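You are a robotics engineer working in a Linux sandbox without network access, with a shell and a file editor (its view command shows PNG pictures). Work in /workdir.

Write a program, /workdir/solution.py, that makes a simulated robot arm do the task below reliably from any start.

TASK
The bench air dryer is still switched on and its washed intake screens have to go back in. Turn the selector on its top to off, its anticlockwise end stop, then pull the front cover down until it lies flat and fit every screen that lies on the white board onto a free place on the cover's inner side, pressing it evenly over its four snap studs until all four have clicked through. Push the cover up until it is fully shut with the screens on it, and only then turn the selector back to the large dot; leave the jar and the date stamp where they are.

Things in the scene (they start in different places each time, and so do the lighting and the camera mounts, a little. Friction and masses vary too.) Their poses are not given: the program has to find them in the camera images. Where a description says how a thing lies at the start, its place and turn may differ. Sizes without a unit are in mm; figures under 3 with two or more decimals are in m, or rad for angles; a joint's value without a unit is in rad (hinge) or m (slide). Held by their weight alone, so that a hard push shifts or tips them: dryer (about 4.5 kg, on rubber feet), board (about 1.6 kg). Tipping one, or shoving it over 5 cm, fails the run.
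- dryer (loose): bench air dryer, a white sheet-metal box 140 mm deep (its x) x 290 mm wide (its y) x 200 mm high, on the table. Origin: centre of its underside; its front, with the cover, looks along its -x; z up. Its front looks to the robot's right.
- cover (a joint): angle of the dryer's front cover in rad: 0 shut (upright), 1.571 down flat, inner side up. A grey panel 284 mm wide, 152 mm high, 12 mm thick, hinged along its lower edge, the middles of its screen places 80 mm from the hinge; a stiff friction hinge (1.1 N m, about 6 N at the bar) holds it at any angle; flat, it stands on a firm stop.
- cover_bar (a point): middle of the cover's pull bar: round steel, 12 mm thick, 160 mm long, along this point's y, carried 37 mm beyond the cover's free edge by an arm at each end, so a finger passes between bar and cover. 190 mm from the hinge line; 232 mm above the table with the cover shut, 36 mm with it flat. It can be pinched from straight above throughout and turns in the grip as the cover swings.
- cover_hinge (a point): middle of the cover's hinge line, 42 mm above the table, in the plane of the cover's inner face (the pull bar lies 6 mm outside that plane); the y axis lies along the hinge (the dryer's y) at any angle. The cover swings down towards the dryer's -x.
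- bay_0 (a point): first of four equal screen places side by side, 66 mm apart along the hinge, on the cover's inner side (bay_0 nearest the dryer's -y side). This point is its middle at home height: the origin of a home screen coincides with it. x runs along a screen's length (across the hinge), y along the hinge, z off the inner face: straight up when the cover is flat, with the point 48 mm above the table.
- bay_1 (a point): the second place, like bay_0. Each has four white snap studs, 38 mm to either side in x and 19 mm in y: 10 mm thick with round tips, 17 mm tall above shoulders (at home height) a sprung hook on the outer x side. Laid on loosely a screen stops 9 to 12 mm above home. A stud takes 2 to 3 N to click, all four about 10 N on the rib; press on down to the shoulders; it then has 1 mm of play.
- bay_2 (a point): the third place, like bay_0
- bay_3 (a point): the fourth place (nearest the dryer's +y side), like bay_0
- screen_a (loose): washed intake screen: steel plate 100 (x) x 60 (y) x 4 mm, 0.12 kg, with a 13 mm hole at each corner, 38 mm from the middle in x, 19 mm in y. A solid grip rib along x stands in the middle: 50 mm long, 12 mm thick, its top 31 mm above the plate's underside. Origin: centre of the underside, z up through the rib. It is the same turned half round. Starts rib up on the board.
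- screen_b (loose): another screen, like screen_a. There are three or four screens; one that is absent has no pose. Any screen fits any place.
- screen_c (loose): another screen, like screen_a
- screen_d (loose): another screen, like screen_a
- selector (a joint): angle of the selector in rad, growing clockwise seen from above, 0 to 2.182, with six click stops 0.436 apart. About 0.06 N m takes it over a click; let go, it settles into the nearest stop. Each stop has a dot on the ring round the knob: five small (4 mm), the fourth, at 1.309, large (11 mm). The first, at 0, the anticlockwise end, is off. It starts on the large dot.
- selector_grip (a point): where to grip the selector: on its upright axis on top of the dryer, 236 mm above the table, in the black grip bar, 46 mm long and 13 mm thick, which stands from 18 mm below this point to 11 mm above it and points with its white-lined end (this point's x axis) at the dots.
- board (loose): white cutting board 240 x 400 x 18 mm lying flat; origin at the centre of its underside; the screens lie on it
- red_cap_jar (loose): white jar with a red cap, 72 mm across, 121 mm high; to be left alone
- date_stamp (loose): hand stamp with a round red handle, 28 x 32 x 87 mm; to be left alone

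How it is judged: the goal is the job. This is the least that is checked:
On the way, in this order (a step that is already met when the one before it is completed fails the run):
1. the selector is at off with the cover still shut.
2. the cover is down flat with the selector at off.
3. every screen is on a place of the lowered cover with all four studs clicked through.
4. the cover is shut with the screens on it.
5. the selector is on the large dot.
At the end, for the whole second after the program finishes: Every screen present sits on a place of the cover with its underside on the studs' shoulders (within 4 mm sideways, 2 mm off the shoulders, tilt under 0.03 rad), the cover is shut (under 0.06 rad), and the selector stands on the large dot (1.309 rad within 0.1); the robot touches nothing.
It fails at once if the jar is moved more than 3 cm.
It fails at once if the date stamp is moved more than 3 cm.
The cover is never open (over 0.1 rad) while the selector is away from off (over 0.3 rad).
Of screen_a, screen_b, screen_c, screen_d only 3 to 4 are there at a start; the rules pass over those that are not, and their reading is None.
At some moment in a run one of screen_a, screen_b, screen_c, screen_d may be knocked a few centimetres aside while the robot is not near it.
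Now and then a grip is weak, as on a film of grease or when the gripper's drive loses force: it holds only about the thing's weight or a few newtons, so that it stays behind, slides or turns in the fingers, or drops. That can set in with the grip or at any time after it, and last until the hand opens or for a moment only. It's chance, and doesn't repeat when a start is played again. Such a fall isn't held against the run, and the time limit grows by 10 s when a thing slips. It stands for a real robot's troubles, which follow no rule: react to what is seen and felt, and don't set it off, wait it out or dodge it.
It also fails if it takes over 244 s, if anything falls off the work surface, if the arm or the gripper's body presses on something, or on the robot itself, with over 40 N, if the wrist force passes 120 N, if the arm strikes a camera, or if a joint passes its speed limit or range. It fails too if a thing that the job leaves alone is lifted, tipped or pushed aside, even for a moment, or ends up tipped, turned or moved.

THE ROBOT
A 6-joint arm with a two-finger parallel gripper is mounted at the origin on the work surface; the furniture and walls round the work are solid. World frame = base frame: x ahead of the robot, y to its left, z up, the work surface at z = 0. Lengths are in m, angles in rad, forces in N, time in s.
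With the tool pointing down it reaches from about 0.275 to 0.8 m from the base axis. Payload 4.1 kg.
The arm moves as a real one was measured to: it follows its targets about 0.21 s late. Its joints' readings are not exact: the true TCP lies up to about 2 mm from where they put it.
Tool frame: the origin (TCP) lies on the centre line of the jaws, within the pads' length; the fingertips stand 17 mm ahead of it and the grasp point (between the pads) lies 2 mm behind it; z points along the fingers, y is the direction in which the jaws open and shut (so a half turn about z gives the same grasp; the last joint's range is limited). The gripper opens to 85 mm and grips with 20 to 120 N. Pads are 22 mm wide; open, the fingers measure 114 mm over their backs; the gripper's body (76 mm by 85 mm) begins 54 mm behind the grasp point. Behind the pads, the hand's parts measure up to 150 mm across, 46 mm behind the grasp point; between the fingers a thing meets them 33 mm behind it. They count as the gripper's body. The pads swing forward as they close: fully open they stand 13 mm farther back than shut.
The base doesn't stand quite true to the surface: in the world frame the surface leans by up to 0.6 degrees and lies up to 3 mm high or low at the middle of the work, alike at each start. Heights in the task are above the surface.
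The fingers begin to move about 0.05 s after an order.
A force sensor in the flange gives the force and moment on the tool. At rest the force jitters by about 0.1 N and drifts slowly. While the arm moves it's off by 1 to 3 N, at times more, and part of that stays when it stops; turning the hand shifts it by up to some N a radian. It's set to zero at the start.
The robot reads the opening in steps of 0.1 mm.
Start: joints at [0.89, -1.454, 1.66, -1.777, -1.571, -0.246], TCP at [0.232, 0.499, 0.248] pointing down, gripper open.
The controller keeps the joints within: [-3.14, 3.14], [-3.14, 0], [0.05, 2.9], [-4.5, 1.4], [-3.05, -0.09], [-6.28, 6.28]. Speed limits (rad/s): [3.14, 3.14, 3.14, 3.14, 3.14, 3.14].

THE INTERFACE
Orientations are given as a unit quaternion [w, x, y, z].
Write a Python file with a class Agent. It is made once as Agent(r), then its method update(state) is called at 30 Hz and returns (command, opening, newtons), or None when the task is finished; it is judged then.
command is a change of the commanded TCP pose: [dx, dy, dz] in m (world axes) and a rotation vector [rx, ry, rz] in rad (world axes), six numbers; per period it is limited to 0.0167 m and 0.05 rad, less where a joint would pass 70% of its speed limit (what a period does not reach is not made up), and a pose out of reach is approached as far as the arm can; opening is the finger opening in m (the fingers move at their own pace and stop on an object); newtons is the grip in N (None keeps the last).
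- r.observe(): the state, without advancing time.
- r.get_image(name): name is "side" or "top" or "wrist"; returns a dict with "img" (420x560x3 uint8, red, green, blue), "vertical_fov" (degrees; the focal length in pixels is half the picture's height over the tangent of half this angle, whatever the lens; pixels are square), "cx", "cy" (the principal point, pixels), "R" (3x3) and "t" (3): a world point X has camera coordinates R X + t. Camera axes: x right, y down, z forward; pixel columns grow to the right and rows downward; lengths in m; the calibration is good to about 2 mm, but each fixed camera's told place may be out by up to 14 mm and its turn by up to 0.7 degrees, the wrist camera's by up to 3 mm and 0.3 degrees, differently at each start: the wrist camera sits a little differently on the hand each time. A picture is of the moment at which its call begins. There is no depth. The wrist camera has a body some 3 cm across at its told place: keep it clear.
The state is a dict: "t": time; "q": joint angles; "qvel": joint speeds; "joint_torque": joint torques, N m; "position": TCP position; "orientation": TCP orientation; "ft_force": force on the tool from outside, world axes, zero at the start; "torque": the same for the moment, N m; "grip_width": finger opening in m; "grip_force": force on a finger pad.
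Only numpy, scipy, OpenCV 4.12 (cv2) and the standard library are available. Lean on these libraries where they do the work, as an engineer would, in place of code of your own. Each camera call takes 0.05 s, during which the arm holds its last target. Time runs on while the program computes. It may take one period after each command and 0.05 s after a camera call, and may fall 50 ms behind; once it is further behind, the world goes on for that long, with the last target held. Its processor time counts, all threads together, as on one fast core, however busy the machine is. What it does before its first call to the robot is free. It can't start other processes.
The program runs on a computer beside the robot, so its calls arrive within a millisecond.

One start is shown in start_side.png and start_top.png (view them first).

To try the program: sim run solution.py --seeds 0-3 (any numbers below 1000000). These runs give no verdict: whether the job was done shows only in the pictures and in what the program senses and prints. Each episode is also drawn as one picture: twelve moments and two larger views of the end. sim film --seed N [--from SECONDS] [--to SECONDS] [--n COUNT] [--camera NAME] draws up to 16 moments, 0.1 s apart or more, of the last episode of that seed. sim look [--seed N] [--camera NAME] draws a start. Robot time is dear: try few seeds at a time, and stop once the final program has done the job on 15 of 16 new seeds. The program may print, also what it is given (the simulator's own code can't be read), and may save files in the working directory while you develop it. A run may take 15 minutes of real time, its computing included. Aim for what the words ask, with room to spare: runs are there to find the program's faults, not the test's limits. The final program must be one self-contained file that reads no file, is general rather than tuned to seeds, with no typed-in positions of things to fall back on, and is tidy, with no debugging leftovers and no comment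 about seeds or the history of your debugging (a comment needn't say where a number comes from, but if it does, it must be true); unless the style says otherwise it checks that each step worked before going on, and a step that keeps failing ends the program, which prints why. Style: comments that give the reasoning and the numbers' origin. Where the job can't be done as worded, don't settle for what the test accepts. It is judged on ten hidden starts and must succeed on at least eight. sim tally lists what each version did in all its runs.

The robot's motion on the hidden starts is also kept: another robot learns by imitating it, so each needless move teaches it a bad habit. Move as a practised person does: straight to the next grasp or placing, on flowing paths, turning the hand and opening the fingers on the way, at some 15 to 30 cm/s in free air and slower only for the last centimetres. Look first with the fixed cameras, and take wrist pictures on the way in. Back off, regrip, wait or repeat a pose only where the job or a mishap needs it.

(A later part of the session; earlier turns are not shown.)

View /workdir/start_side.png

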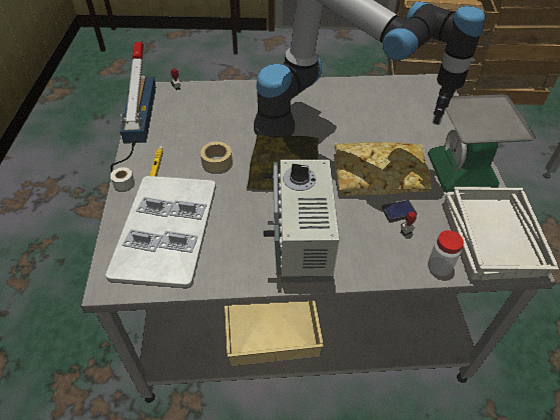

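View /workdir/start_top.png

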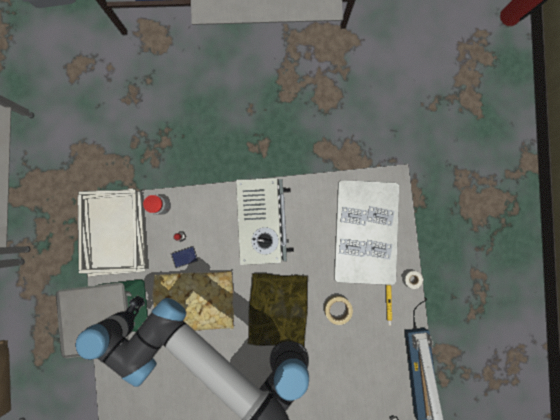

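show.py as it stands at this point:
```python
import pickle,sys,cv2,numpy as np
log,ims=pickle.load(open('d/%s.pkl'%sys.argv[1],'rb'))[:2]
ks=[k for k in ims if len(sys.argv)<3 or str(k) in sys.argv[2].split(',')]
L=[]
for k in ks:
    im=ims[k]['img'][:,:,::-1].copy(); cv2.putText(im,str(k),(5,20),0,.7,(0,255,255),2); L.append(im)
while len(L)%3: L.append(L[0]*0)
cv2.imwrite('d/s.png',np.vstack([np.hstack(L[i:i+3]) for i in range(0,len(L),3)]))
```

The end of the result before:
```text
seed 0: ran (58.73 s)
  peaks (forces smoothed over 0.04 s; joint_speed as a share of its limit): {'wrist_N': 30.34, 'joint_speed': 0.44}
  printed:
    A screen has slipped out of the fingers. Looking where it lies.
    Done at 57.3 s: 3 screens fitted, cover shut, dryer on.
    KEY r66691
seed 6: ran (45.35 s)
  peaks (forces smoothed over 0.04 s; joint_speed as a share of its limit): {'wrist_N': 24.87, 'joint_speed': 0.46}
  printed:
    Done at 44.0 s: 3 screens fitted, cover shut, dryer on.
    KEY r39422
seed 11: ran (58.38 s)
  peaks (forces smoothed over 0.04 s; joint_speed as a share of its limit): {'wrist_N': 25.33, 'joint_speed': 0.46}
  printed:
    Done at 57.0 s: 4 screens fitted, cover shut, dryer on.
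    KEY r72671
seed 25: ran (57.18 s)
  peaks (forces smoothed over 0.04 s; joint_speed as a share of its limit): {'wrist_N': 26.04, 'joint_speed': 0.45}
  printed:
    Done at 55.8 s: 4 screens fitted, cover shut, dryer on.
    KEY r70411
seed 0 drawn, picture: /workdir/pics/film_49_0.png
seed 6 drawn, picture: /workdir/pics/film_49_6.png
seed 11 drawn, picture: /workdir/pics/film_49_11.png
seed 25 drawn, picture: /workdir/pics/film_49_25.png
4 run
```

```bash
cd /workdir; awk '$1>6' d/r66691.txt | cut -c1-210| grep -v "search hunt"; for k in r39422 r72671 r70411; do echo $k; grep -E "fit (see_cover|see_held|see_fitted|see_places|locate)|search (locate|see_sel|survey)|move_cover/release|fit_screen/release|aside/pick/grip" d/$k.txt | cut -c1-190; done; python3 show.py r66691
```

View /workdir/pics/film_49_0.png

```text
6.57 == turn_selector/release  at [451.2, 38.8, 238.9, -0.8, 1.6, -349.8] F [-2.8, -3.8, -2.4] w 12.5 cover 0.000
6.67 == turn_selector  at [451.4, 38.9, 239.1, -0.1, 0.5, -340.9] F [0.6, 0.3, 0.5] w 18.4 cover 0.000
6.93 fit see_dryer [516.8, 64.0, -0.4] d=[-0.8, 2.4, 1.0, 0.7, -0.1, 0.5] agree 0.96
6.93 == turn_selector/see_selector  at [451.3, 38.9, 247.6, 0.2, 0.8, -335.2] F [0.2, 0.4, -0.1] w 33.9 cover 0.000
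7.02 search see_selector [(0.78, [452.1, 38.2, -0.4])]
7.02 == open_cover/find  at [451.6, 38.8, 257.3, 0.0, 0.2, -334.8] F [0.0, 0.0, 0.6] w 33.9 cover 0.000
8.65 == open_cover/find/locate  at [535.6, -152.6, 186.4, 0.2, 0.5, -1219.3] F [0.6, -2.0, -0.7] w 33.9 cover 0.000
8.73 search locate [(0.71, [556.4, -170.1, 16.5])]
8.73 fit locate [556.9, -169.4, 17.1] d=[0.5, -0.8, 0.6, 0.0, -0.2, -22.0] agree 0.76
8.73 == open_cover/set_aside/pick/reach  at [541.7, -156.3, 175.0, 0.3, 0.5, -1219.4] F [1.7, 0.1, 0.4] w 33.9 cover 0.000
9.87 == open_cover/set_aside/pick/grip  at [556.8, -169.3, 46.2, 0.1, 0.3, -1240.1] F [-0.0, -0.1, -0.2] w 33.9 cover 0.000
10.20 == open_cover/set_aside  at [557.1, -169.4, 44.6, -0.4, -0.7, -1240.1] F [-0.6, 0.8, 6.0] w 10.9 cover 0.000
10.63 == open_cover/set_aside/recover/hunt  at [558.0, -173.9, 76.3, 0.1, 0.1, -1245.3] F [0.5, -0.5, 0.3] w 2.0 cover 0.000
11.75 fit hunt [557.0, -169.3, 10.2] d=[-1.0, 1.4, 5.2, 45.5, 32.9, -6.1] agree 0.49
11.78 fit hunt [557.2, -169.1, 14.4] d=[2.9, -0.3, -10.6, -3.2, -68.3, -15.9] agree 0.65
11.82 fit hunt [556.6, -179.3, 38.7] d=[1.1, 1.0, -6.3, -16.5, 39.7, -21.7] agree 0.49
11.85 fit hunt [455.5, -195.1, 67.7] d=[-1.5, -1.3, 2.7, -20.4, 83.0, 12.1] agree 0.37
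11.88 fit hunt [550.6, -178.9, 70.9] d=[-3.0, 0.4, 5.9, 176.5, 0.1, -22.5] agree 0.43
11.92 fit hunt [447.8, -204.5, 45.4] d=[-0.5, 0.2, 0.4, 12.0, -35.4, -12.1] agree 0.37
11.95 fit hunt [456.2, -268.1, 46.6] d=[-0.2, -0.2, 1.6, -134.7, -20.1, -13.5] agree 0.42
11.98 fit hunt [466.9, -189.9, 20.9] d=[2.1, 0.9, -4.1, -0.7, 15.3, 30.2] agree 0.38
12.02 == open_cover/find  at [558.0, -173.9, 189.6, -0.0, -0.0, -1444.8] F [0.1, -0.1, -0.4] w 85.0 cover 0.000
12.75 == open_cover/find/locate  at [464.0, -185.8, 159.1, -0.2, -0.1, -1483.5] F [-1.9, -0.4, 1.4] w 33.9 cover 0.000
12.83 search locate [(0.78, [428.5, -192.3, 16.5])]
12.83 fit locate [428.4, -191.6, 17.7] d=[-0.7, -0.0, 1.2, -0.0, 0.3, -27.8] agree 0.83
12.83 == open_cover/set_aside/pick/reach  at [455.4, -186.6, 152.5, -0.2, -0.1, -1487.0] F [-1.4, -0.2, 0.7] w 33.9 cover 0.000
13.90 == open_cover/set_aside/pick/grip  at [428.4, -191.6, 46.9, 0.2, 0.2, -1455.6] F [-0.0, 0.3, 0.1] w 33.9 cover 0.000
14.23 == open_cover/set_aside  at [428.6, -191.7, 45.1, -0.6, -0.6, -1455.4] F [-1.3, 2.2, 8.7] w 10.9 cover 0.000
16.03 == open_cover/set_aside/release  at [357.5, -213.0, 45.3, 0.1, 0.0, -1358.1] F [-3.8, 5.8, 26.0] w 10.9 cover 0.000
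16.17 == open_cover/find  at [357.5, -213.1, 44.1, -0.2, -0.2, -1358.0] F [-0.0, 0.1, 0.9] w 21.8 cover 0.000
17.53 == open_cover/find/locate  at [525.8, -176.7, 144.5, -0.3, -0.5, -1256.4] F [0.8, 0.8, -0.1] w 33.9 cover 0.000
17.62 search locate [(0.77, [557.2, -169.1, 14.4])]
17.62 fit locate [557.3, -168.9, 16.4] d=[0.1, -0.1, 2.0, -0.2, -0.3, 0.6] agree 0.61
17.62 == open_cover/set_aside/pick/reach  at [534.3, -174.5, 140.3, -0.2, -0.4, -1251.3] F [0.8, 0.7, 0.6] w 33.9 cover 0.000
18.65 == open_cover/set_aside/pick/grip  at [557.2, -168.9, 45.4, 0.1, 0.3, -1237.0] F [0.1, 0.2, -0.6] w 33.9 cover 0.000
18.98 == open_cover/set_aside  at [557.5, -168.9, 43.8, -0.4, -0.6, -1236.9] F [-0.3, 0.5, 5.4] w 10.9 cover 0.000
20.68 == open_cover/set_aside/release  at [573.8, -267.9, 48.7, -0.0, -0.0, -1356.9] F [0.1, 1.9, 6.9] w 10.6 cover 0.000
20.82 == open_cover/move_cover  at [573.7, -268.0, 47.4, -0.0, 0.0, -1357.1] F [-0.2, 0.7, 1.0] w 21.5 cover 0.000
23.45 fit see_dryer [515.8, 62.6, -0.4] d=[-1.3, 1.4, -0.0, 0.1, -0.0, 1.1] agree 0.99
23.45 == open_cover/move_cover/reach  at [529.7, -27.3, 281.0, -0.1, -0.5, 43.5] F [-0.9, 1.1, 1.7] w 33.9 cover 0.000
24.20 == open_cover/move_cover/grip  at [525.7, -14.8, 240.8, 0.1, 0.2, 126.8] F [0.1, -0.2, 0.2] w 33.9 cover 0.000
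24.53 == open_cover/move_cover/swing  at [525.8, -15.4, 239.2, -1.5, -1.0, 126.6] F [-2.1, -4.8, 6.6] w 10.7 cover 0.003
27.27 == open_cover/move_cover/release  at [546.4, -197.5, 44.5, 0.1, -0.8, 127.2] F [-2.0, 2.7, 8.8] w 10.7 cover 1.560
27.40 == open_cover/move_cover  at [546.2, -197.5, 43.4, 0.0, -0.3, 127.1] F [0.2, -0.2, -0.1] w 21.6 cover 1.560
27.70 == open_cover/move_cover/see_cover  at [546.2, -197.4, 57.1, 0.7, 0.3, 127.1] F [-0.2, -0.1, -1.8] w 33.9 cover 1.560
27.78 fit see_cover [521.8, -8.3, 42.3] d=[0.9, 3.1, 0.8, 0.4, -15.1, -3.9] agree 0.76
27.78 == fit_screens/find  at [546.5, -197.6, 70.7, 0.4, -0.3, 127.2] F [-0.4, 1.0, 0.8] w 33.9 cover 1.571
29.18 == fit_screens/find/locate  at [465.4, -277.7, 147.0, -0.2, -0.3, -1144.6] F [0.1, -0.8, -0.1] w 33.9 cover 1.571
29.27 search locate [(0.74, [449.2, -293.0, 16.5])]
29.27 fit locate [448.7, -293.4, 18.0] d=[-0.3, 0.5, 1.5, -0.0, -0.3, 19.9] agree 0.79
29.27 == fit_screens/fit_screen/pick/reach  at [461.7, -281.3, 146.2, -0.3, -0.3, -1202.8] F [0.0, -0.6, 0.3] w 33.9 cover 1.571
30.33 == fit_screens/fit_screen/pick/grip  at [448.7, -293.3, 47.2, 0.2, 0.2, -1337.6] F [-0.3, -0.2, 0.3] w 33.9 cover 1.571
30.67 == fit_screens/fit_screen/carry  at [448.9, -293.5, 45.4, -0.6, -0.4, -1337.7] F [-0.7, 1.3, 7.0] w 10.9 cover 1.571
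32.03 fit see_held [439.0, -123.1, 94.6] d=[0.1, 0.1, 0.8, 0.0, 7.0, 0.1] agree 0.72
32.03 fit see_places [524.0, -6.9, 41.5] d=[2.0, 0.6, -0.0, -0.1, -1.0, 1.5] agree 0.29
32.03 == fit_screens/fit_screen/press  at [438.8, -123.0, 120.8, -0.1, -0.2, -1430.9] F [-0.3, 0.6, -0.1] w 10.9 cover 1.571
33.68 == fit_screens/fit_screen/release  at [436.8, -99.0, 73.8, -0.8, -0.9, -1443.9] F [-3.3, 0.9, 15.0] w 10.9 cover 1.571
33.82 == fit_screens/fit_screen  at [436.7, -98.8, 73.1, -0.3, -0.4, -1443.9] F [0.1, 0.1, 1.7] w 21.8 cover 1.571
34.12 fit see_fitted [437.1, -99.6, 49.2] d=[-1.1, 0.4, 1.6, -4.4, 2.3, 2.8] agree 0.78
34.12 fit see_fitted [437.1, -100.0, 51.5] d=[-0.7, 0.3, -5.1, -11.2, 11.4, 1.8] agree 0.61
34.12 == fit_screens/find  at [436.8, -98.9, 86.3, -0.1, 0.2, -1444.0] F [-0.1, -0.1, 0.6] w 33.9 cover 1.571
35.23 == fit_screens/find/locate  at [552.9, -242.3, 146.9, -0.5, -0.6, -1371.4] F [0.8, -0.5, 2.7] w 33.9 cover 1.571
35.32 search locate [(0.73, [575.6, -269.7, 16.4])]
35.32 fit locate [575.4, -268.5, 17.6] d=[-1.2, 0.0, 1.3, 0.0, 0.1, 0.4] agree 0.75
35.32 == fit_screens/fit_screen/pick/reach  at [558.4, -249.3, 142.1, -0.3, -0.3, -1367.8] F [-0.1, -0.5, 2.0] w 33.9 cover 1.571
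36.35 == fit_screens/fit_screen/pick/grip  at [575.3, -268.4, 46.6, 0.2, 0.3, -1357.4] F [-0.4, -0.5, 0.1] w 33.9 cover 1.571
36.68 == fit_screens/fit_screen/carry  at [575.5, -268.6, 45.1, -0.4, -0.6, -1357.3] F [-0.5, 1.0, 5.0] w 10.9 cover 1.571
38.02 fit see_held [569.5, -107.6, 94.6] d=[0.9, 0.1, 0.7, -0.0, 8.1, 0.3] agree 0.71
38.02 fit see_places [523.6, -7.2, 40.7] d=[1.8, 1.1, -0.9, -0.7, -2.4, -2.3] agree 0.52
38.02 == fit_screens/fit_screen/press  at [569.2, -106.7, 120.9, -0.0, -0.2, -1432.6] F [-0.3, 0.9, -0.3] w 10.9 cover 1.571
39.67 == fit_screens/fit_screen/release  at [566.4, -81.9, 73.5, -0.7, -1.3, -1446.4] F [-3.7, 1.4, 15.0] w 10.9 cover 1.571
39.80 == fit_screens/fit_screen  at [566.2, -81.8, 72.7, -0.4, -0.7, -1446.4] F [-0.5, 0.8, 0.6] w 21.8 cover 1.571
40.10 fit see_fitted [566.9, -82.8, 47.8] d=[0.4, 0.5, 1.3, -3.8, 12.3, 1.5] agree 0.80
40.10 fit see_fitted [566.8, -83.0, 52.2] d=[0.5, 0.4, -3.3, -0.9, 73.1, 2.3] agree 0.58
40.10 == fit_screens/find  at [566.3, -81.8, 86.0, -0.2, -0.2, -1446.4] F [-1.0, 0.2, -0.5] w 33.9 cover 1.571
41.32 == fit_screens/find/locate  at [386.5, -195.7, 146.8, -0.6, -0.6, -1370.5] F [0.3, 0.7, 1.0] w 33.9 cover 1.571
41.40 search locate [(0.88, [359.0, -214.3, 17.7])]
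41.40 fit locate [358.9, -213.6, 18.3] d=[-0.6, 0.0, 0.6, 0.1, 0.3, 1.9] agree 0.85
41.40 == fit_screens/fit_screen/pick/reach  at [378.7, -200.3, 142.0, -0.5, -0.4, -1367.2] F [-0.5, -0.1, 0.4] w 33.9 cover 1.571
42.43 == fit_screens/fit_screen/pick/grip  at [358.9, -213.6, 47.4, 0.1, 0.1, -1355.9] F [0.2, 0.1, 0.1] w 33.9 cover 1.571
42.77 == fit_screens/fit_screen/carry  at [359.0, -213.8, 45.7, -0.7, -0.5, -1355.8] F [-0.9, 2.5, 9.3] w 10.9 cover 1.571
44.10 fit see_held [482.7, -107.2, 94.4] d=[-0.1, 0.1, 0.1, 0.0, 8.5, 0.5] agree 0.61
44.10 fit see_places [524.1, -7.6, 41.6] d=[-0.4, -0.5, 1.2, -1.2, 3.6, 10.9] agree 0.48
44.10 == fit_screens/fit_screen/press  at [482.6, -107.4, 121.3, 0.0, -0.1, -1433.9] F [0.5, 0.1, -0.3] w 10.9 cover 1.571
45.85 == fit_screens/fit_screen/release  at [502.4, -91.4, 74.3, -0.6, -0.9, -1435.7] F [-2.7, 0.4, 14.6] w 10.9 cover 1.571
45.98 == fit_screens/fit_screen  at [502.3, -91.3, 73.7, -0.3, -0.4, -1435.7] F [0.1, -0.4, 1.7] w 21.8 cover 1.571
46.28 fit see_fitted [502.6, -91.2, 48.3] d=[-0.1, 0.3, 0.4, -5.0, 9.5, 0.6] agree 0.80
46.28 fit see_fitted [502.9, -91.8, 54.8] d=[0.6, 0.6, -2.1, 2.6, 45.3, -0.0] agree 0.49
46.28 == fit_screens/survey  at [502.3, -91.3, 86.8, -0.1, 0.2, -1435.7] F [1.1, -1.2, 0.2] w 33.9 cover 1.571
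46.62 search survey [(0.49, [489.1, -94.5, 16.5]), (0.49, [627.6, -119.8, 16.5]), (0.48, [397.3, -96.0, 16.5]), (0.41, [330.3, -98.2, 16.5]), (0.41, [493.9, -173.3, 16.5]), (0.41, [640.1, -63.9, 16.5])]
46.62 == shut_cover/move_cover  at [502.6, -91.5, 125.3, -0.7, -1.1, -1435.7] F [0.6, -1.1, 1.9] w 33.9 cover 1.571
48.12 == shut_cover/move_cover/reach  at [546.7, -188.8, 88.2, -0.2, -0.3, 28.2] F [-0.2, -0.0, 1.6] w 33.9 cover 1.571
48.85 == shut_cover/move_cover/grip  at [549.8, -195.8, 42.0, 0.1, 0.2, 135.3] F [-0.1, -0.1, 0.2] w 33.9 cover 1.571
49.18 == shut_cover/move_cover/swing  at [549.9, -196.7, 40.4, -1.8, -0.6, 134.9] F [0.1, -6.4, 1.4] w 10.9 cover 1.568
52.45 == shut_cover/move_cover/release  at [530.0, -12.5, 242.9, -2.8, -2.1, 134.7] F [3.3, -12.2, 4.0] w 10.7 cover -0.003
52.58 == shut_cover/move_cover  at [529.7, -11.3, 242.6, -1.0, -1.0, 134.9] F [0.2, -0.1, -0.2] w 21.6 cover -0.003
52.88 fit see_dryer [516.0, 61.9, -0.3] d=[-0.7, -0.1, 0.1, 0.3, 0.1, 0.8] agree 0.99
52.88 == shut_cover/move_cover/see_cover  at [529.9, -12.3, 255.2, -2.3, -1.0, 134.7] F [0.5, -0.3, 0.1] w 33.9 cover -0.003
52.97 fit see_cover [526.4, -10.2, 41.8] d=[-0.1, -1.0, -0.9, -0.2, 13.4, 1.6] agree 0.67
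52.97 == turn_selector  at [530.2, -12.4, 266.5, -2.6, -1.9, 134.7] F [-0.5, -0.2, 0.7] w 33.9 cover 0.000
53.77 fit see_dryer [516.5, 63.8, -0.7] d=[1.8, -0.7, -0.4, 1.3, 0.3, -0.6] agree 0.96
53.77 == turn_selector/reach  at [462.3, 29.3, 283.9, -0.5, -0.8, -279.0] F [-0.8, 0.4, 0.5] w 33.9 cover 0.000
54.52 == turn_selector/grip  at [451.0, 38.3, 241.4, 0.0, 0.2, -352.6] F [-0.6, 0.1, -0.4] w 33.9 cover 0.000
54.85 == turn_selector  at [451.0, 38.3, 239.7, -0.4, -0.4, -352.8] F [-2.6, -1.1, 5.2] w 12.5 cover 0.000
56.48 == turn_selector/release  at [452.9, 39.4, 239.7, 0.2, -1.6, -1644.2] F [4.5, 1.1, 2.4] w 12.5 cover 0.000
56.58 == turn_selector  at [452.7, 39.3, 239.4, 0.0, -0.4, -1654.6] F [-0.0, -0.7, 0.6] w 18.4 cover 0.000
56.85 fit see_dryer [518.7, 64.6, -1.0] d=[0.5, -2.0, -0.3, 0.9, -0.2, -0.4] agree 0.89
56.85 == turn_selector/see_selector  at [452.7, 39.4, 247.8, 0.2, 0.9, -1661.1] F [0.0, -1.3, -1.2] w 33.9 cover 0.000
56.93 search see_selector [(0.86, [453.4, 40.0, -1.0])]
56.93 ==   at [453.0, 39.3, 257.5, 0.0, 0.3, -1661.5] F [0.0, -0.4, -0.5] w 33.9 cover 0.000
r39422
0.82 search survey [(0.84, [582.8, -264.5, 18.0]), (0.68, [467.3, -298.8, 18.0]), (0.63, [436.3, -199.0, 18.0]), (0.31, [669.5, -121.8, 18.0]), (0.26, [595.7, -22.8, 18.0]), (0.26, [579.9, -
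5.10 search survey [(0.84, [570.4, -279.3, 16.4]), (0.67, [454.9, -313.6, 16.4]), (0.63, [423.9, -213.8, 16.4]), (0.29, [657.1, -136.6, 16.4]), (0.27, [583.4, -37.6, 16.4]), (0.27, [515.2, -
6.95 search see_selector [(0.89, [479.0, 57.3, -1.1])]
11.47 == open_cover/move_cover/release  at [581.0, -175.5, 44.8, 0.5, -0.4, 152.2] F [-2.8, 3.9, 10.3] w 10.7 cover 1.555
11.98 fit see_cover [551.1, 13.1, 41.5] d=[1.2, 3.3, 0.8, 0.3, -19.5, -2.8] agree 0.81
13.50 search locate [(0.51, [451.8, -319.1, 16.4])]
13.50 fit locate [451.1, -318.8, 17.4] d=[0.5, 0.6, 1.0, 0.1, -0.1, 2.7] agree 0.57
16.43 fit see_held [467.9, -102.9, 93.7] d=[-0.3, 0.1, 1.1, -0.0, -19.0, 0.6] agree 0.81
16.43 fit see_places [551.4, 12.9, 42.5] d=[1.1, 3.1, 1.8, 0.4, 3.3, 0.3] agree 0.53
18.38 == fit_screens/fit_screen/release  at [465.9, -81.5, 72.8, -0.6, -1.1, -1419.3] F [-3.5, 1.1, 14.7] w 10.9 cover 1.571
18.82 fit see_fitted [466.0, -81.1, 48.5] d=[0.0, 0.4, -0.3, -4.6, 0.5, 2.2] agree 0.81
18.82 fit see_fitted [465.9, -81.2, 53.3] d=[0.1, 0.2, -4.5, -15.4, 61.9, 1.7] agree 0.51
20.05 search locate [(0.5, [568.2, -285.7, 16.4])]
20.05 fit locate [568.8, -284.4, 17.1] d=[-1.1, 0.8, 0.7, 0.0, 0.1, 5.9] agree 0.44
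24.43 fit see_held [536.0, -95.6, 94.5] d=[0.3, 0.2, 1.4, 0.0, 0.4, 0.3] agree 0.85
24.43 fit see_places [551.6, 11.4, 42.3] d=[-1.6, -0.0, -0.5, -0.2, 1.4, 4.8] agree 0.52
26.25 == fit_screens/fit_screen/release  at [531.7, -72.3, 72.7, -0.6, -1.3, -1414.2] F [-2.3, 0.3, 14.5] w 10.9 cover 1.571
26.68 fit see_fitted [532.0, -72.7, 48.1] d=[0.0, 0.4, -0.3, -0.8, -0.2, 1.4] agree 0.80
26.68 fit see_fitted [531.7, -72.8, 53.2] d=[0.1, 0.2, -4.2, -6.1, 55.6, 0.7] agree 0.43
27.75 search locate [(0.5, [419.8, -221.2, 16.4])]
27.75 fit locate [420.2, -220.1, 17.4] d=[1.0, -0.6, 1.0, 0.0, -0.2, 34.4] agree 0.54
30.68 fit see_held [580.8, -77.5, 93.6] d=[-0.4, 0.2, 0.9, 0.0, 0.8, 0.8] agree 0.85
30.68 fit see_places [551.5, 10.4, 41.7] d=[-1.0, 0.2, -0.7, -0.9, 0.9, 2.1] agree 0.52
32.47 == fit_screens/fit_screen/release  at [597.0, -63.9, 73.0, -0.6, -1.6, -1412.7] F [-3.3, 0.8, 15.3] w 10.9 cover 1.571
32.90 fit see_fitted [597.1, -63.5, 47.8] d=[0.2, 0.3, 0.0, 2.0, 1.5, 2.9] agree 0.85
32.90 fit see_fitted [597.0, -63.6, 52.9] d=[0.2, 0.2, -3.9, -12.9, 62.5, -0.0] agree 0.46
33.23 search survey [(0.52, [636.5, -57.2, 16.4]), (0.47, [522.0, -66.7, 16.4]), (0.41, [358.0, -102.9, 16.4]), (0.4, [457.6, -100.6, 16.4]), (0.39, [573.6, -88.7, 16.4]), (0.37, [657.8, -12
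39.10 == shut_cover/move_cover/release  at [556.4, 8.5, 242.5, -2.9, -1.9, 158.0] F [3.3, -12.7, 2.7] w 10.7 cover -0.018
39.62 fit see_cover [555.6, 11.1, 41.4] d=[-0.4, -1.2, -0.9, 0.6, 13.1, 1.9] agree 0.65
43.55 search see_selector [(0.81, [479.5, 52.8, -1.3])]
r72671
0.82 search survey [(0.78, [586.7, -286.8, 18.0]), (0.78, [533.4, -192.8, 18.0]), (0.71, [428.4, -254.9, 18.0]), (0.63, [474.5, -348.5, 18.0]), (0.35, [647.6, -299.6, 18.0]), (0.33, [550.4, 
5.10 search survey [(0.78, [578.6, -278.7, 14.8]), (0.78, [525.3, -184.7, 14.8]), (0.7, [420.3, -246.8, 14.8]), (0.63, [466.3, -340.4, 14.8]), (0.35, [639.5, -291.4, 14.8]), (0.33, [542.3, -
6.98 search see_selector [(0.81, [469.8, 92.8, -2.2])]
8.70 search locate [(0.77, [519.2, -185.6, 14.8])]
8.70 fit locate [519.0, -185.4, 15.0] d=[-0.2, -0.1, 0.2, -0.0, 0.1, -9.3] agree 0.55
9.83 == open_cover/set_aside/pick/grip  at [519.0, -185.4, 43.9, 0.2, 0.3, -1185.7] F [0.0, -0.4, 0.2] w 33.9 cover 0.000
19.05 == open_cover/move_cover/release  at [538.0, -151.6, 38.6, 0.0, -0.8, 23.3] F [-2.8, 2.0, 9.1] w 10.7 cover 1.579
19.57 fit see_cover [533.9, 38.8, 39.7] d=[0.2, 3.0, 0.5, -0.1, 9.7, -6.8] agree 0.72
21.02 search locate [(0.66, [458.3, -340.5, 14.8])]
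21.02 fit locate [458.0, -339.5, 15.0] d=[-1.0, 0.1, 0.2, 0.0, 0.1, 13.4] agree 0.46
24.18 fit see_held [441.9, -64.1, 93.5] d=[-1.2, 0.2, 2.8, 0.0, -21.7, 0.2] agree 0.86
24.18 fit see_places [533.9, 39.4, 40.6] d=[0.7, 3.0, 1.4, 0.2, 3.2, 1.8] agree 0.42
26.03 == fit_screens/fit_screen/release  at [437.1, -44.0, 69.9, -0.6, -1.2, -1546.0] F [-2.9, -0.3, 16.2] w 11.0 cover 1.571
26.47 fit see_fitted [437.5, -42.8, 48.8] d=[-0.2, 0.6, 1.9, -8.9, -0.8, 0.5] agree 0.82
26.47 fit see_fitted [437.1, -42.8, 53.6] d=[-0.2, 0.2, -2.3, -10.5, 57.4, 3.7] agree 0.52
27.93 search locate [(0.76, [570.6, -279.9, 14.8])]
27.93 fit locate [570.2, -279.8, 15.1] d=[0.3, 0.3, 0.3, 0.0, -0.1, 15.4] agree 0.52
30.90 fit see_held [569.6, -60.8, 93.3] d=[-0.7, 0.2, 2.3, 0.0, -14.2, 0.2] agree 0.83
30.90 fit see_places [535.0, 38.9, 40.2] d=[-0.5, -1.1, -0.7, 1.5, 0.9, -14.3] agree 0.40
32.65 == fit_screens/fit_screen/release  at [569.2, -42.3, 70.6, -0.6, -1.7, -1560.3] F [-2.6, 0.2, 15.5] w 11.0 cover 1.571
33.08 fit see_fitted [569.5, -41.4, 48.2] d=[0.7, 0.7, 2.0, -5.1, 5.3, 0.9] agree 0.84
33.08 fit see_fitted [569.2, -41.4, 52.0] d=[0.7, 0.4, -3.2, -3.8, 56.9, 3.0] agree 0.56
34.48 search locate [(0.69, [412.8, -246.5, 14.8])]
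34.48 fit locate [412.2, -245.9, 15.4] d=[0.8, 0.2, 0.6, 0.0, -0.0, -15.8] agree 0.46
37.42 fit see_held [494.9, -59.7, 93.2] d=[-1.0, 0.2, 2.1, 0.0, -14.7, 0.2] agree 0.81
37.42 fit see_places [535.1, 37.7, 40.9] d=[-1.2, -0.1, 0.6, -0.5, 3.6, 8.0] agree 0.51
39.20 == fit_screens/fit_screen/release  at [503.8, -43.9, 70.9, -0.6, -1.3, -1552.2] F [-2.9, 0.5, 15.3] w 11.0 cover 1.571
39.63 fit see_fitted [504.1, -42.8, 48.8] d=[-0.1, 0.5, 1.7, -1.7, 2.5, 1.2] agree 0.84
39.63 fit see_fitted [503.9, -42.9, 52.2] d=[-0.1, 0.3, -3.9, -18.1, 45.6, 3.0] agree 0.56
41.00 search locate [(0.76, [648.6, -241.9, 15.0])]
41.00 fit locate [648.7, -241.5, 15.5] d=[-0.3, 0.3, 0.4, 0.0, 0.1, 5.3] agree 0.52
43.83 fit see_held [637.6, -61.8, 93.3] d=[-0.6, 0.2, 1.8, 0.0, -4.9, 0.2] agree 0.76
43.83 fit see_places [535.8, 35.0, 41.8] d=[-2.7, -0.6, 0.7, 0.1, 1.5, -0.4] agree 0.39
45.72 == fit_screens/fit_screen/release  at [635.8, -42.2, 71.1, -0.6, -1.8, -1552.3] F [-3.3, -0.5, 14.8] w 11.0 cover 1.571
46.15 fit see_fitted [636.1, -41.4, 48.0] d=[0.9, 0.5, 0.8, 2.7, 8.4, 0.6] agree 0.83
46.15 fit see_fitted [635.5, -40.6, 53.1] d=[0.1, -0.1, -3.0, -5.6, 28.6, 0.3] agree 0.36
52.13 == shut_cover/move_cover/release  at [539.3, 33.8, 241.9, -2.7, -1.6, 17.9] F [1.5, -11.8, 4.4] w 10.7 cover -0.012
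52.65 fit see_cover [539.4, 37.1, 40.9] d=[-0.2, -1.8, -0.5, -0.5, 11.1, 2.6] agree 0.49
56.58 search see_selector [(0.85, [470.0, 92.2, -1.6])]
r70411
0.82 search survey [(0.77, [545.0, -346.2, 18.0]), (0.69, [411.4, -335.8, 18.0]), (0.64, [546.9, -244.0, 18.0]), (0.57, [417.6, -230.0, 18.0]), (0.34, [340.9, -183.9, 18.0]), (0.34, [287.4, 
4.93 search survey [(0.78, [544.5, -362.4, 16.0]), (0.68, [546.4, -260.2, 16.0]), (0.68, [410.9, -352.1, 16.0]), (0.62, [417.1, -246.2, 16.0]), (0.35, [470.1, -208.2, 16.0]), (0.34, [616.2, 
6.82 search see_selector [(0.86, [469.5, 169.4, -1.3])]
11.50 == open_cover/move_cover/release  at [543.4, -73.4, 41.3, 0.5, -1.0, 38.8] F [-1.3, 2.9, 8.5] w 10.7 cover 1.571
12.02 fit see_cover [537.4, 116.7, 40.5] d=[0.7, 1.3, 0.2, -0.1, -7.7, -1.0] agree 0.50
13.93 search locate [(0.49, [545.6, -367.0, 16.0])]
13.93 fit locate [545.9, -365.9, 16.5] d=[-1.1, 0.3, 0.5, -0.0, 0.1, 0.2] agree 0.32
18.92 fit see_held [512.1, 10.4, 89.6] d=[-0.2, 0.3, -2.2, -0.0, -6.3, 0.7] agree 0.81
18.92 fit see_places [537.3, 118.1, 40.7] d=[2.1, 1.3, 0.4, -0.0, 0.2, -2.6] agree 0.61
20.47 == fit_screens/fit_screen/release  at [507.4, 36.5, 77.2, -0.3, -1.2, -1535.5] F [-3.1, 0.5, 14.5] w 10.6 cover 1.571
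20.90 fit see_fitted [507.8, 37.1, 47.6] d=[-0.1, 0.5, 0.9, -0.7, -4.5, 0.6] agree 0.81
20.90 fit see_fitted [507.6, 37.0, 52.6] d=[-0.0, 0.3, -3.1, -7.0, 56.6, 4.3] agree 0.52
22.77 search locate [(0.55, [413.4, -355.5, 16.0])]
22.77 fit locate [413.7, -355.4, 16.0] d=[0.1, -0.2, -0.1, -0.0, -0.0, 17.3] agree 0.31
27.78 fit see_held [440.6, 11.1, 89.5] d=[-0.7, 0.3, -2.2, -0.0, -4.9, 0.5] agree 0.88
27.78 fit see_places [537.5, 119.3, 40.8] d=[1.2, -0.2, 0.0, 0.3, 0.5, -0.3] agree 0.59
29.33 == fit_screens/fit_screen/release  at [441.6, 34.7, 77.0, -0.4, -1.3, -1535.6] F [-3.0, -0.3, 16.1] w 10.7 cover 1.571
29.77 fit see_fitted [442.0, 35.8, 47.7] d=[0.1, 0.5, 0.9, 3.3, -2.4, 0.2] agree 0.83
29.77 fit see_fitted [441.6, 35.7, 52.5] d=[0.1, 0.2, -3.3, -19.1, 56.7, 4.4] agree 0.60
31.30 search locate [(0.55, [546.4, -261.7, 16.0])]
31.30 fit locate [546.3, -261.8, 17.4] d=[0.1, -0.0, 1.3, 0.1, 0.2, 10.2] agree 0.47
34.43 fit see_held [572.4, 19.1, 92.8] d=[0.2, 0.4, 1.0, -0.0, -1.3, 0.2] agree 0.64
34.43 fit see_places [537.8, 117.6, 40.2] d=[-1.7, -0.3, -0.6, 0.0, -1.8, -1.6] agree 0.48
36.05 == fit_screens/fit_screen/release  at [573.6, 38.6, 72.5, -0.3, -1.4, -1536.9] F [-3.2, -0.1, 14.4] w 10.9 cover 1.571
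36.48 fit see_fitted [574.0, 38.4, 47.2] d=[0.4, 0.4, 1.2, 0.4, -2.2, -1.5] agree 0.82
36.48 fit see_fitted [573.7, 38.3, 51.6] d=[0.5, 0.1, -3.4, -9.6, 41.2, 3.3] agree 0.56
38.08 search locate [(0.59, [417.3, -250.7, 16.0])]
38.08 fit locate [416.9, -249.7, 17.4] d=[-1.0, -0.4, 1.3, 0.0, 0.2, 17.3] agree 0.44
42.93 fit see_held [625.6, 21.9, 90.0] d=[-0.7, 0.2, -2.0, -0.1, -6.4, 0.6] agree 0.82
42.93 fit see_places [537.7, 116.8, 40.5] d=[-0.8, 0.2, 0.5, 0.3, 2.0, 0.2] agree 0.35
44.48 == fit_screens/fit_screen/release  at [639.7, 39.5, 76.2, -0.4, -1.8, -1537.4] F [-4.4, -0.5, 15.5] w 10.7 cover 1.571
44.92 fit see_fitted [640.0, 40.5, 47.1] d=[0.6, 0.4, 1.1, 4.0, -4.8, 0.0] agree 0.77
44.92 fit see_fitted [639.6, 40.4, 50.9] d=[0.6, 0.0, -4.1, -4.2, 48.5, 4.0] agree 0.60
50.93 == shut_cover/move_cover/release  at [541.2, 112.0, 241.7, -2.5, -1.6, 33.3] F [1.5, -12.0, 4.3] w 10.7 cover -0.003
51.45 fit see_cover [539.0, 115.6, 40.9] d=[-0.2, -0.6, -0.1, 0.9, 1.8, 1.0] agree 0.28
55.38 search see_selector [(0.9, [471.3, 170.9, -1.6])]
```

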